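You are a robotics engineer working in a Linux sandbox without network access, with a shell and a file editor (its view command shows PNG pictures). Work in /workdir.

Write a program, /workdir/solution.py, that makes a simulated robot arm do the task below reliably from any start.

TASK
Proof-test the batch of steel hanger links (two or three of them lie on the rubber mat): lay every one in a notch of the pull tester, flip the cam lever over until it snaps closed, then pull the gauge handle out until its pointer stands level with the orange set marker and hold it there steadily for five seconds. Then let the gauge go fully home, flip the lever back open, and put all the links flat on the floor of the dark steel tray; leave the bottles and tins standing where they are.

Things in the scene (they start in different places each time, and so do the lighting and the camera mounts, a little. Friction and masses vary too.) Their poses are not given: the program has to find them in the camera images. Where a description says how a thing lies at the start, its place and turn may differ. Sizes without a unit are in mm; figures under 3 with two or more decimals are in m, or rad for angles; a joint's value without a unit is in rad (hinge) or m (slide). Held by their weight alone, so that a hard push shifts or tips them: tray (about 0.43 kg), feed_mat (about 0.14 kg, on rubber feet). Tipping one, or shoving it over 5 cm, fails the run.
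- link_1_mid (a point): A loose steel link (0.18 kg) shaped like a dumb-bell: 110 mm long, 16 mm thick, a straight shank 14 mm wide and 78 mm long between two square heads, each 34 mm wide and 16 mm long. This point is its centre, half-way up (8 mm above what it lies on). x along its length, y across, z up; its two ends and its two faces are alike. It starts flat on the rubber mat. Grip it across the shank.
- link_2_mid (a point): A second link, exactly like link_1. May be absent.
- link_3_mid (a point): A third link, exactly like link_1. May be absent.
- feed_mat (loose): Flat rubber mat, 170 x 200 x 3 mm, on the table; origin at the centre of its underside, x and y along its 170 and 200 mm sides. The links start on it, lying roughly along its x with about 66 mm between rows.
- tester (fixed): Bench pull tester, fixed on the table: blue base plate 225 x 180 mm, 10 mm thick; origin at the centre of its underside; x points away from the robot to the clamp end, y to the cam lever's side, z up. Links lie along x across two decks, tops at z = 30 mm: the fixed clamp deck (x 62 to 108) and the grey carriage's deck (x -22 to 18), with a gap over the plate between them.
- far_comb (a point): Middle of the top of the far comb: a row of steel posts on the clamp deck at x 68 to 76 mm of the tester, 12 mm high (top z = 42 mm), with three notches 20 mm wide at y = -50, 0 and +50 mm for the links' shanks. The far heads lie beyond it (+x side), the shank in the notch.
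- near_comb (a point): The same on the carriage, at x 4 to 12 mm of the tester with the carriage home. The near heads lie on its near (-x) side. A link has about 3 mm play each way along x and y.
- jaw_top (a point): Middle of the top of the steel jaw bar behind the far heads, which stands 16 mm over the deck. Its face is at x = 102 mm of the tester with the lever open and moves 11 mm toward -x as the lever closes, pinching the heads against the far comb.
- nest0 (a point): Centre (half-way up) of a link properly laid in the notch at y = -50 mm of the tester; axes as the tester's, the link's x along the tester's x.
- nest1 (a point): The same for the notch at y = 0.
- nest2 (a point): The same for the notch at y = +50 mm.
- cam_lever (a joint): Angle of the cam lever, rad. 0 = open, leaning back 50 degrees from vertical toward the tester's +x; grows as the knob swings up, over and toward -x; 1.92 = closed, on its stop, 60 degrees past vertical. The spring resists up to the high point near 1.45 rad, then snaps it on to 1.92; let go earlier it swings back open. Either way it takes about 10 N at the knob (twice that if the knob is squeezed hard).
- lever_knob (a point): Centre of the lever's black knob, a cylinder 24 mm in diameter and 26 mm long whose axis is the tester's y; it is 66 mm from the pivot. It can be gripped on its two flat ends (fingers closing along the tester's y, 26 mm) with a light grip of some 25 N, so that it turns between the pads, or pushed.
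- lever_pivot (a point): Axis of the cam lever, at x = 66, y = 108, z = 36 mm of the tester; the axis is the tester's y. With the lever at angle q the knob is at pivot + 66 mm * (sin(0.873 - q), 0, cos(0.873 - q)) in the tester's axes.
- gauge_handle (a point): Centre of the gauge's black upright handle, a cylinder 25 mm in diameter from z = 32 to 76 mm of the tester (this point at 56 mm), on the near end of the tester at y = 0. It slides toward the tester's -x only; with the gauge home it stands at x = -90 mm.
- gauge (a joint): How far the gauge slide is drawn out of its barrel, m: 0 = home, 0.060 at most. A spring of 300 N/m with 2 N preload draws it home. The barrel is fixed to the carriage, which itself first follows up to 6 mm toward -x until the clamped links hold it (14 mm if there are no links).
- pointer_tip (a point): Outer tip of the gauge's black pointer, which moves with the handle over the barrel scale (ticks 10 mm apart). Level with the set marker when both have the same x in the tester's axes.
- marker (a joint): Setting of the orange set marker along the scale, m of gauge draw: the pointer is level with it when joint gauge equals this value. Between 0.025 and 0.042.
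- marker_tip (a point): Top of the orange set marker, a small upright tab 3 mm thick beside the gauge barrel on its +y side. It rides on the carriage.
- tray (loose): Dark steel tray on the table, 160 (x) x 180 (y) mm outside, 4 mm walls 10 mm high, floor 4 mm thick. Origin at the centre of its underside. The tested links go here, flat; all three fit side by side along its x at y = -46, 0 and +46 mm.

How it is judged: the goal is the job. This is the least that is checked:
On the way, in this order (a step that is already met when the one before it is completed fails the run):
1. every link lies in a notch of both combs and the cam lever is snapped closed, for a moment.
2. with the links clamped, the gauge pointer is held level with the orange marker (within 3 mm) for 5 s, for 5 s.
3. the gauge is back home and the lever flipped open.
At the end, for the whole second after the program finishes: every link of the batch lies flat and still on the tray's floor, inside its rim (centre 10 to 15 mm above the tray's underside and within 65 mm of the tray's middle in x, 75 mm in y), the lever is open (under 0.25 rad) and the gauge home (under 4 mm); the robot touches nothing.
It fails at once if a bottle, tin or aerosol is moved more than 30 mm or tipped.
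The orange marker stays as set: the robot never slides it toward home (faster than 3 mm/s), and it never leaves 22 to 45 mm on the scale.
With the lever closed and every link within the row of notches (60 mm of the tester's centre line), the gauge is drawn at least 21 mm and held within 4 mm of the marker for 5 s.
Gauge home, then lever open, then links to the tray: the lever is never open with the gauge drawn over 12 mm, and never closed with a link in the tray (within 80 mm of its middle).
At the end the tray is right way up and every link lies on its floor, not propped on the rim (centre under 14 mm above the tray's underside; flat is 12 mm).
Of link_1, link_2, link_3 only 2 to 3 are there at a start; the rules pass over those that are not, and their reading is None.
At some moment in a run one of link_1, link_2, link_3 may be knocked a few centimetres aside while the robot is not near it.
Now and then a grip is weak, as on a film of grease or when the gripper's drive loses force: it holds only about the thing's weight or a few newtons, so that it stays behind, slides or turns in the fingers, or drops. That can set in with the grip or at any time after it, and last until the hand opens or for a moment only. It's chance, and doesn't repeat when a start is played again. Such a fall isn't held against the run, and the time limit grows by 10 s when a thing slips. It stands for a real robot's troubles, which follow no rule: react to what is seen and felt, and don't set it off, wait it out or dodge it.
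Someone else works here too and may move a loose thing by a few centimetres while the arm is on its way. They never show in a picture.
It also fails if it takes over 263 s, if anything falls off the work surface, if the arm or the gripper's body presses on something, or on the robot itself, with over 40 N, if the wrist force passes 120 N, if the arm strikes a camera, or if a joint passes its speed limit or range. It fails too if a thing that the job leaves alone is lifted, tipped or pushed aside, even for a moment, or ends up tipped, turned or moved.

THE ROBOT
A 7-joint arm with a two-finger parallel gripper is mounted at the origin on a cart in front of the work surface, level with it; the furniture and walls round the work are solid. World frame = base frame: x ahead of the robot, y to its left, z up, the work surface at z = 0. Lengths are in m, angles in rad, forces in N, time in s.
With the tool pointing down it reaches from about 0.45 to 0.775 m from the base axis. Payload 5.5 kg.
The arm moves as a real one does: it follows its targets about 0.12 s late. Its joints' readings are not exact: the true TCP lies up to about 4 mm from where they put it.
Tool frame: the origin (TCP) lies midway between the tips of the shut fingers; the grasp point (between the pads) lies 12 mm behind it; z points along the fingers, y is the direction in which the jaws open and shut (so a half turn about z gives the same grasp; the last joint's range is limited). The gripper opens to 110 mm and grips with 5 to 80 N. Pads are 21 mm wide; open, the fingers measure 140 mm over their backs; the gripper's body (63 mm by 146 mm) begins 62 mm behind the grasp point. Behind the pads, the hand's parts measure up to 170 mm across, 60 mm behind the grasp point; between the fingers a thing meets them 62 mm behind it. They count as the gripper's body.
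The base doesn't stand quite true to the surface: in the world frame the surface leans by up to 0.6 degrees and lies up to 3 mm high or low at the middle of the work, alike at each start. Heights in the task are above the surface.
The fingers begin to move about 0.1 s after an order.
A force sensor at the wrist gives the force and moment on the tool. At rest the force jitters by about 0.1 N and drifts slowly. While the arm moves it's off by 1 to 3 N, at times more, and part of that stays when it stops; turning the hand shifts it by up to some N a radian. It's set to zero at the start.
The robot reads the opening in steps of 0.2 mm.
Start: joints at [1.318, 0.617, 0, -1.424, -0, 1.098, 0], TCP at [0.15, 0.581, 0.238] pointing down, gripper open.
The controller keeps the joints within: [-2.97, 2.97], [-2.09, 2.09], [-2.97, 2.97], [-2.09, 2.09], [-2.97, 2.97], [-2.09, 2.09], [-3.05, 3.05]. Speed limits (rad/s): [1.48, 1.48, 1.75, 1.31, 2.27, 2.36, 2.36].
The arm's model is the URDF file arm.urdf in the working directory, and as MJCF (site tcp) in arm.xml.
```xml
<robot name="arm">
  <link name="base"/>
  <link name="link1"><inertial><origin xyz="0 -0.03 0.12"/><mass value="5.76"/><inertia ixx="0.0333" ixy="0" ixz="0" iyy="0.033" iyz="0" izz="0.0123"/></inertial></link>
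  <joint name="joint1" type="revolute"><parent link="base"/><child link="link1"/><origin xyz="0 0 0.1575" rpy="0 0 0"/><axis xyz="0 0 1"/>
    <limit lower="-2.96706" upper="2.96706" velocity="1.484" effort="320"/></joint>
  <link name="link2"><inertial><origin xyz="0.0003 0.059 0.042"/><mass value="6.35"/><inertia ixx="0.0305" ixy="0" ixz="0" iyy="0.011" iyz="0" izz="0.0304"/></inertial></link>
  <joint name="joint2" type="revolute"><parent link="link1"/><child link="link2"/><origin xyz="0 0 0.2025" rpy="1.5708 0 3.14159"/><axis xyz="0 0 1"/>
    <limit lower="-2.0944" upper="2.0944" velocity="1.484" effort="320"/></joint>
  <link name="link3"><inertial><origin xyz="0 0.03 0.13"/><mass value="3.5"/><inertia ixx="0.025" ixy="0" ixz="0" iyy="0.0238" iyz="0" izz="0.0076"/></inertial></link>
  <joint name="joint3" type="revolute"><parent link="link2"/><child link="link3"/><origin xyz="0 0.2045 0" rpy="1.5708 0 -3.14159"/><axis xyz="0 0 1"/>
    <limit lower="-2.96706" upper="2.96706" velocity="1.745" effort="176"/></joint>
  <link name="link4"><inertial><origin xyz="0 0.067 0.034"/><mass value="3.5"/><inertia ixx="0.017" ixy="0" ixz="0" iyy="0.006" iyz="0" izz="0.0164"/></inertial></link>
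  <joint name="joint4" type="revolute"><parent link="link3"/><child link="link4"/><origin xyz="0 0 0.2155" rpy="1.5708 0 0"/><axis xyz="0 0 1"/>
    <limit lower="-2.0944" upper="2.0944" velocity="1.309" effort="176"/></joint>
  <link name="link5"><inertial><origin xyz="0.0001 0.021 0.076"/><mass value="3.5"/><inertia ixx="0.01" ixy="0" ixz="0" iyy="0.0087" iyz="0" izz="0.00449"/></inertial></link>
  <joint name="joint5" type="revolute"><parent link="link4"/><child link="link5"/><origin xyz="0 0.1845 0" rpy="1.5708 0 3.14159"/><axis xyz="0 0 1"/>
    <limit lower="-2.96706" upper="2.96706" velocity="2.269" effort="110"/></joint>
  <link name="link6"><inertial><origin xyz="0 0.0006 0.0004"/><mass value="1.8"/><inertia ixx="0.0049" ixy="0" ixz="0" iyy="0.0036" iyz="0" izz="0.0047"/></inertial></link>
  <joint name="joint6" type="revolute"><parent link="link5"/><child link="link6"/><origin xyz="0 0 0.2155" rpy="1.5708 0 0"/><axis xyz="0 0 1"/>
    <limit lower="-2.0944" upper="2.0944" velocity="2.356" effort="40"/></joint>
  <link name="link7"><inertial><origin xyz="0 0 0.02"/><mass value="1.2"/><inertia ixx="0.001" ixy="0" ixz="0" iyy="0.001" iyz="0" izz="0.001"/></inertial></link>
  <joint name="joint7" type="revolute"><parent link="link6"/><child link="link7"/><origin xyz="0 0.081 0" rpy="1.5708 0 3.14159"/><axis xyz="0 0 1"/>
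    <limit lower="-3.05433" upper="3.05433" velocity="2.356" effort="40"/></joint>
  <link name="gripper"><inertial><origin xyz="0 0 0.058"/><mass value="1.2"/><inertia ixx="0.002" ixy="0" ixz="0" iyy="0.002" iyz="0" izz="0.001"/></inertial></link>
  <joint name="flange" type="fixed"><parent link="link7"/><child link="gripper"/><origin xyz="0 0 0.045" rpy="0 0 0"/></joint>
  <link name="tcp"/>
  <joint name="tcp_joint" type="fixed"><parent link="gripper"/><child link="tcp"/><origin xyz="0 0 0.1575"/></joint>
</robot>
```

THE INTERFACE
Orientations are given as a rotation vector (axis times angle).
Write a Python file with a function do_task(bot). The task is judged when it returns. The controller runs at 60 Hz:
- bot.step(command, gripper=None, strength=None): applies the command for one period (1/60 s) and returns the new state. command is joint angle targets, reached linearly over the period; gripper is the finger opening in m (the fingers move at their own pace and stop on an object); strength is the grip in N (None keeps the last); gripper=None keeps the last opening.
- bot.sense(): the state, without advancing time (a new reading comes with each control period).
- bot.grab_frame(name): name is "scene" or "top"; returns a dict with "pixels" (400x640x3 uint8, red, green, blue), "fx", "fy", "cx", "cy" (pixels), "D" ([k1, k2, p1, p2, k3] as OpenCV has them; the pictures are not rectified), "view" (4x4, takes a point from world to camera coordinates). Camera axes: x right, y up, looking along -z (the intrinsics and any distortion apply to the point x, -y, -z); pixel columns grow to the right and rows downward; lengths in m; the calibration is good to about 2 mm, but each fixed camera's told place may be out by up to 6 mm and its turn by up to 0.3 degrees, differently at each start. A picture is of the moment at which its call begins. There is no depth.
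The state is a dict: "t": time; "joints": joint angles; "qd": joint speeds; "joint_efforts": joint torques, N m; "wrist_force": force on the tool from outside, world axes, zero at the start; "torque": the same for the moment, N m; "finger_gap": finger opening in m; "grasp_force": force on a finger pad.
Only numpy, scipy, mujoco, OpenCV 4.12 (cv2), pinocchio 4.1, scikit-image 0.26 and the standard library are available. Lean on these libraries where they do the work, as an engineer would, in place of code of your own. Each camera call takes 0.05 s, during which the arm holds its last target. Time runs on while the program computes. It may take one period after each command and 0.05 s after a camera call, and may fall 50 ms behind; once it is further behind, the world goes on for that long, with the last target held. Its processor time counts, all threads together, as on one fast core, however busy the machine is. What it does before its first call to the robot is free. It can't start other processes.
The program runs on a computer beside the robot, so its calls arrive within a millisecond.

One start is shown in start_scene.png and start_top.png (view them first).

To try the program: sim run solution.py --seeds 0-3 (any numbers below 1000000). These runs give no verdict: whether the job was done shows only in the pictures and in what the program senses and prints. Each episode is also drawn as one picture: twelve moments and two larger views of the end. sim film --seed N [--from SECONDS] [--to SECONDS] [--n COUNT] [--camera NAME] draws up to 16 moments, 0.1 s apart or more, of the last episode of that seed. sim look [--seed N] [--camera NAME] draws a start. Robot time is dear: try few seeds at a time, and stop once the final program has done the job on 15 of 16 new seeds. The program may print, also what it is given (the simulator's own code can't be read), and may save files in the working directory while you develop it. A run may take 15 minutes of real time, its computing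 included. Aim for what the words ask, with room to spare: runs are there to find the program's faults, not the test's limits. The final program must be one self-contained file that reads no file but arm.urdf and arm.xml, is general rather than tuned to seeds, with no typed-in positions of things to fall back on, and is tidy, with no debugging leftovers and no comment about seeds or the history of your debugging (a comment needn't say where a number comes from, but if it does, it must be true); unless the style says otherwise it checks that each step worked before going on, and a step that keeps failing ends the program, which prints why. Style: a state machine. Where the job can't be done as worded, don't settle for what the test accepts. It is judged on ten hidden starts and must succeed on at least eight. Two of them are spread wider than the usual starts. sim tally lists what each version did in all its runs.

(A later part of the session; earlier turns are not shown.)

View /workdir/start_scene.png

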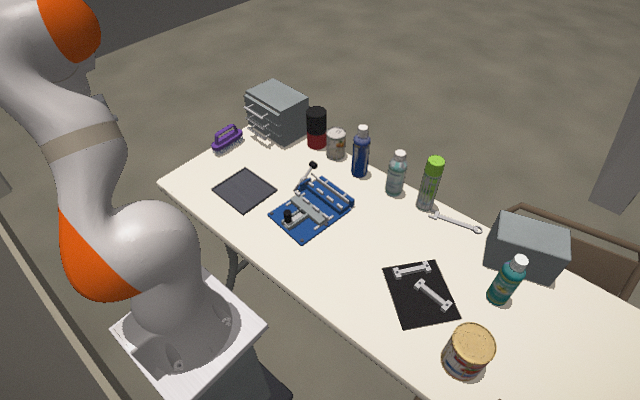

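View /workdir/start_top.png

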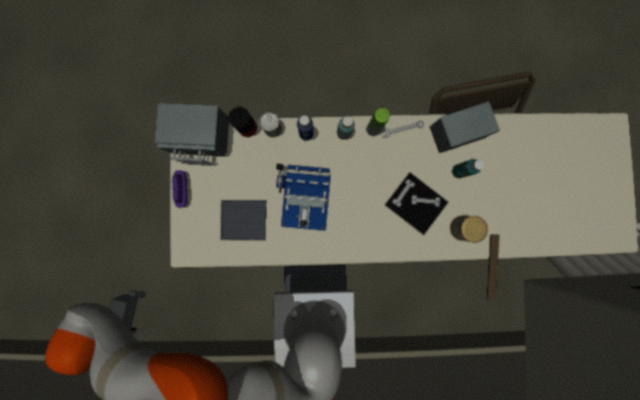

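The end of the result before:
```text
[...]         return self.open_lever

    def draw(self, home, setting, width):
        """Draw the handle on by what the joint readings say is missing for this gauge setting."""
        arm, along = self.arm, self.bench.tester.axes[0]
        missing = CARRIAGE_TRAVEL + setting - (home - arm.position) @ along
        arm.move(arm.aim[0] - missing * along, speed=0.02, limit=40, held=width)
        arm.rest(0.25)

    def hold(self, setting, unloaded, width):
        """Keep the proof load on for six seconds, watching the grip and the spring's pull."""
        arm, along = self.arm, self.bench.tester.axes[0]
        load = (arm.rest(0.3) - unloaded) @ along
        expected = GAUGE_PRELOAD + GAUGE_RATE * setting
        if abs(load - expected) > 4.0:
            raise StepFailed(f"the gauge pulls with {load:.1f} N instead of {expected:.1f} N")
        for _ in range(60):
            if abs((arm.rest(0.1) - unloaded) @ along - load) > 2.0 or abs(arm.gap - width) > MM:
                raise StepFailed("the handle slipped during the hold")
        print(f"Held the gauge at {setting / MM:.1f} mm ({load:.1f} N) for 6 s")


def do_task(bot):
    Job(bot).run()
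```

View /workdir/pics/part_2_305.png

```bash
cd /workdir && ls -la . ; ls /tmp/bash_jobs.*/ | tail -5; grep -rl "seed 305" /tmp/bash_jobs.* /workdir --include=* 2>/dev/null | head
```

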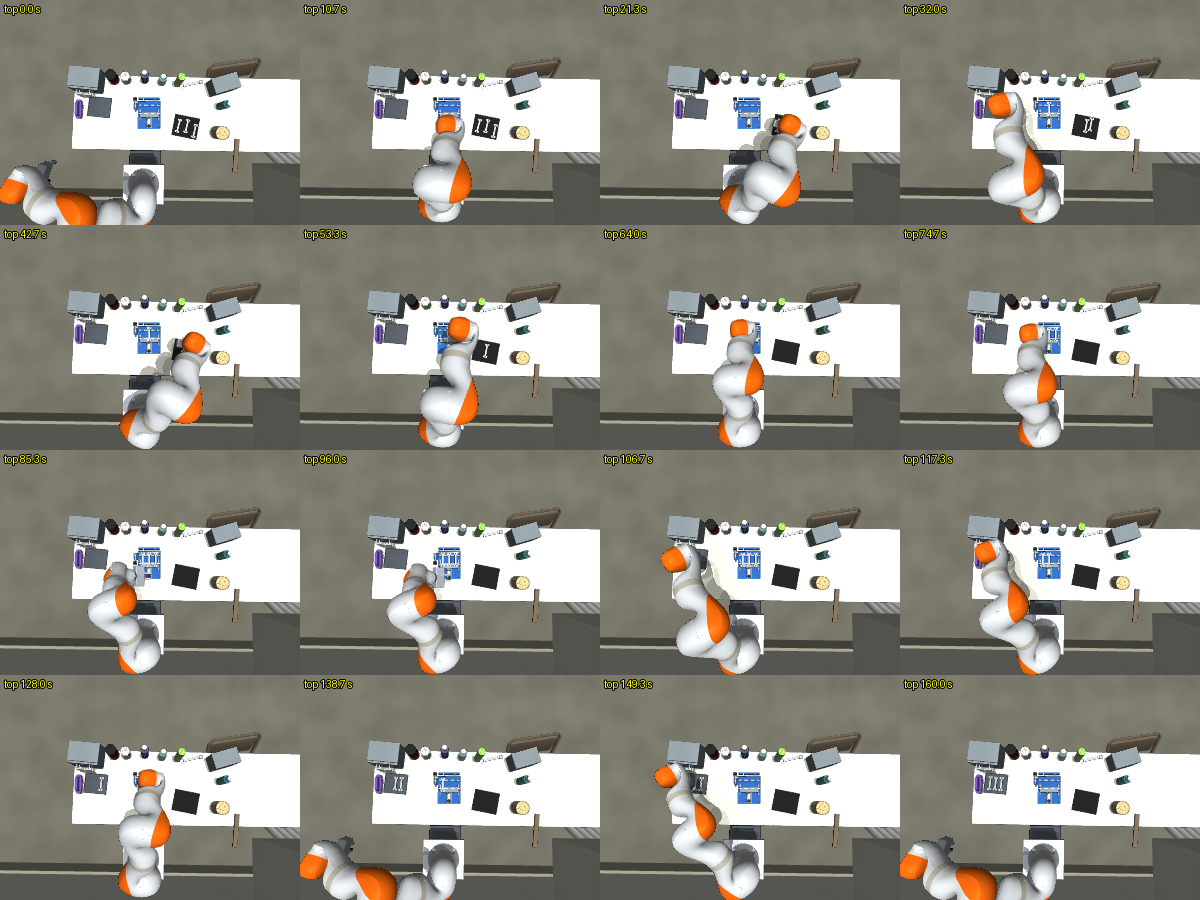

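```text
total 848
drwxr-xr-x  5 agent agent   4096 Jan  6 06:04 .
drwxr-xr-x 23 root  root    4096 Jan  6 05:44 ..
-rw-r--r--  1 agent agent   3287 Jan  1  1970 arm.urdf
-rw-r--r--  1 agent agent   2241 Jan  1  1970 arm.xml
drwxr-xr-x  3 agent agent   4096 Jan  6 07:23 data
drwxr-xr-x  2 agent agent   4096 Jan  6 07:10 dev
drwxr-xr-x  2 agent agent   4096 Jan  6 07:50 pics
-rw-r--r--  1 agent agent  53753 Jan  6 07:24 solution.py
-rw-r--r--  1 agent agent 401962 Jan  1  1970 start_scene.png
-rw-r--r--  1 agent agent 375900 Jan  1  1970 start_top.png
a09bf8254958
```

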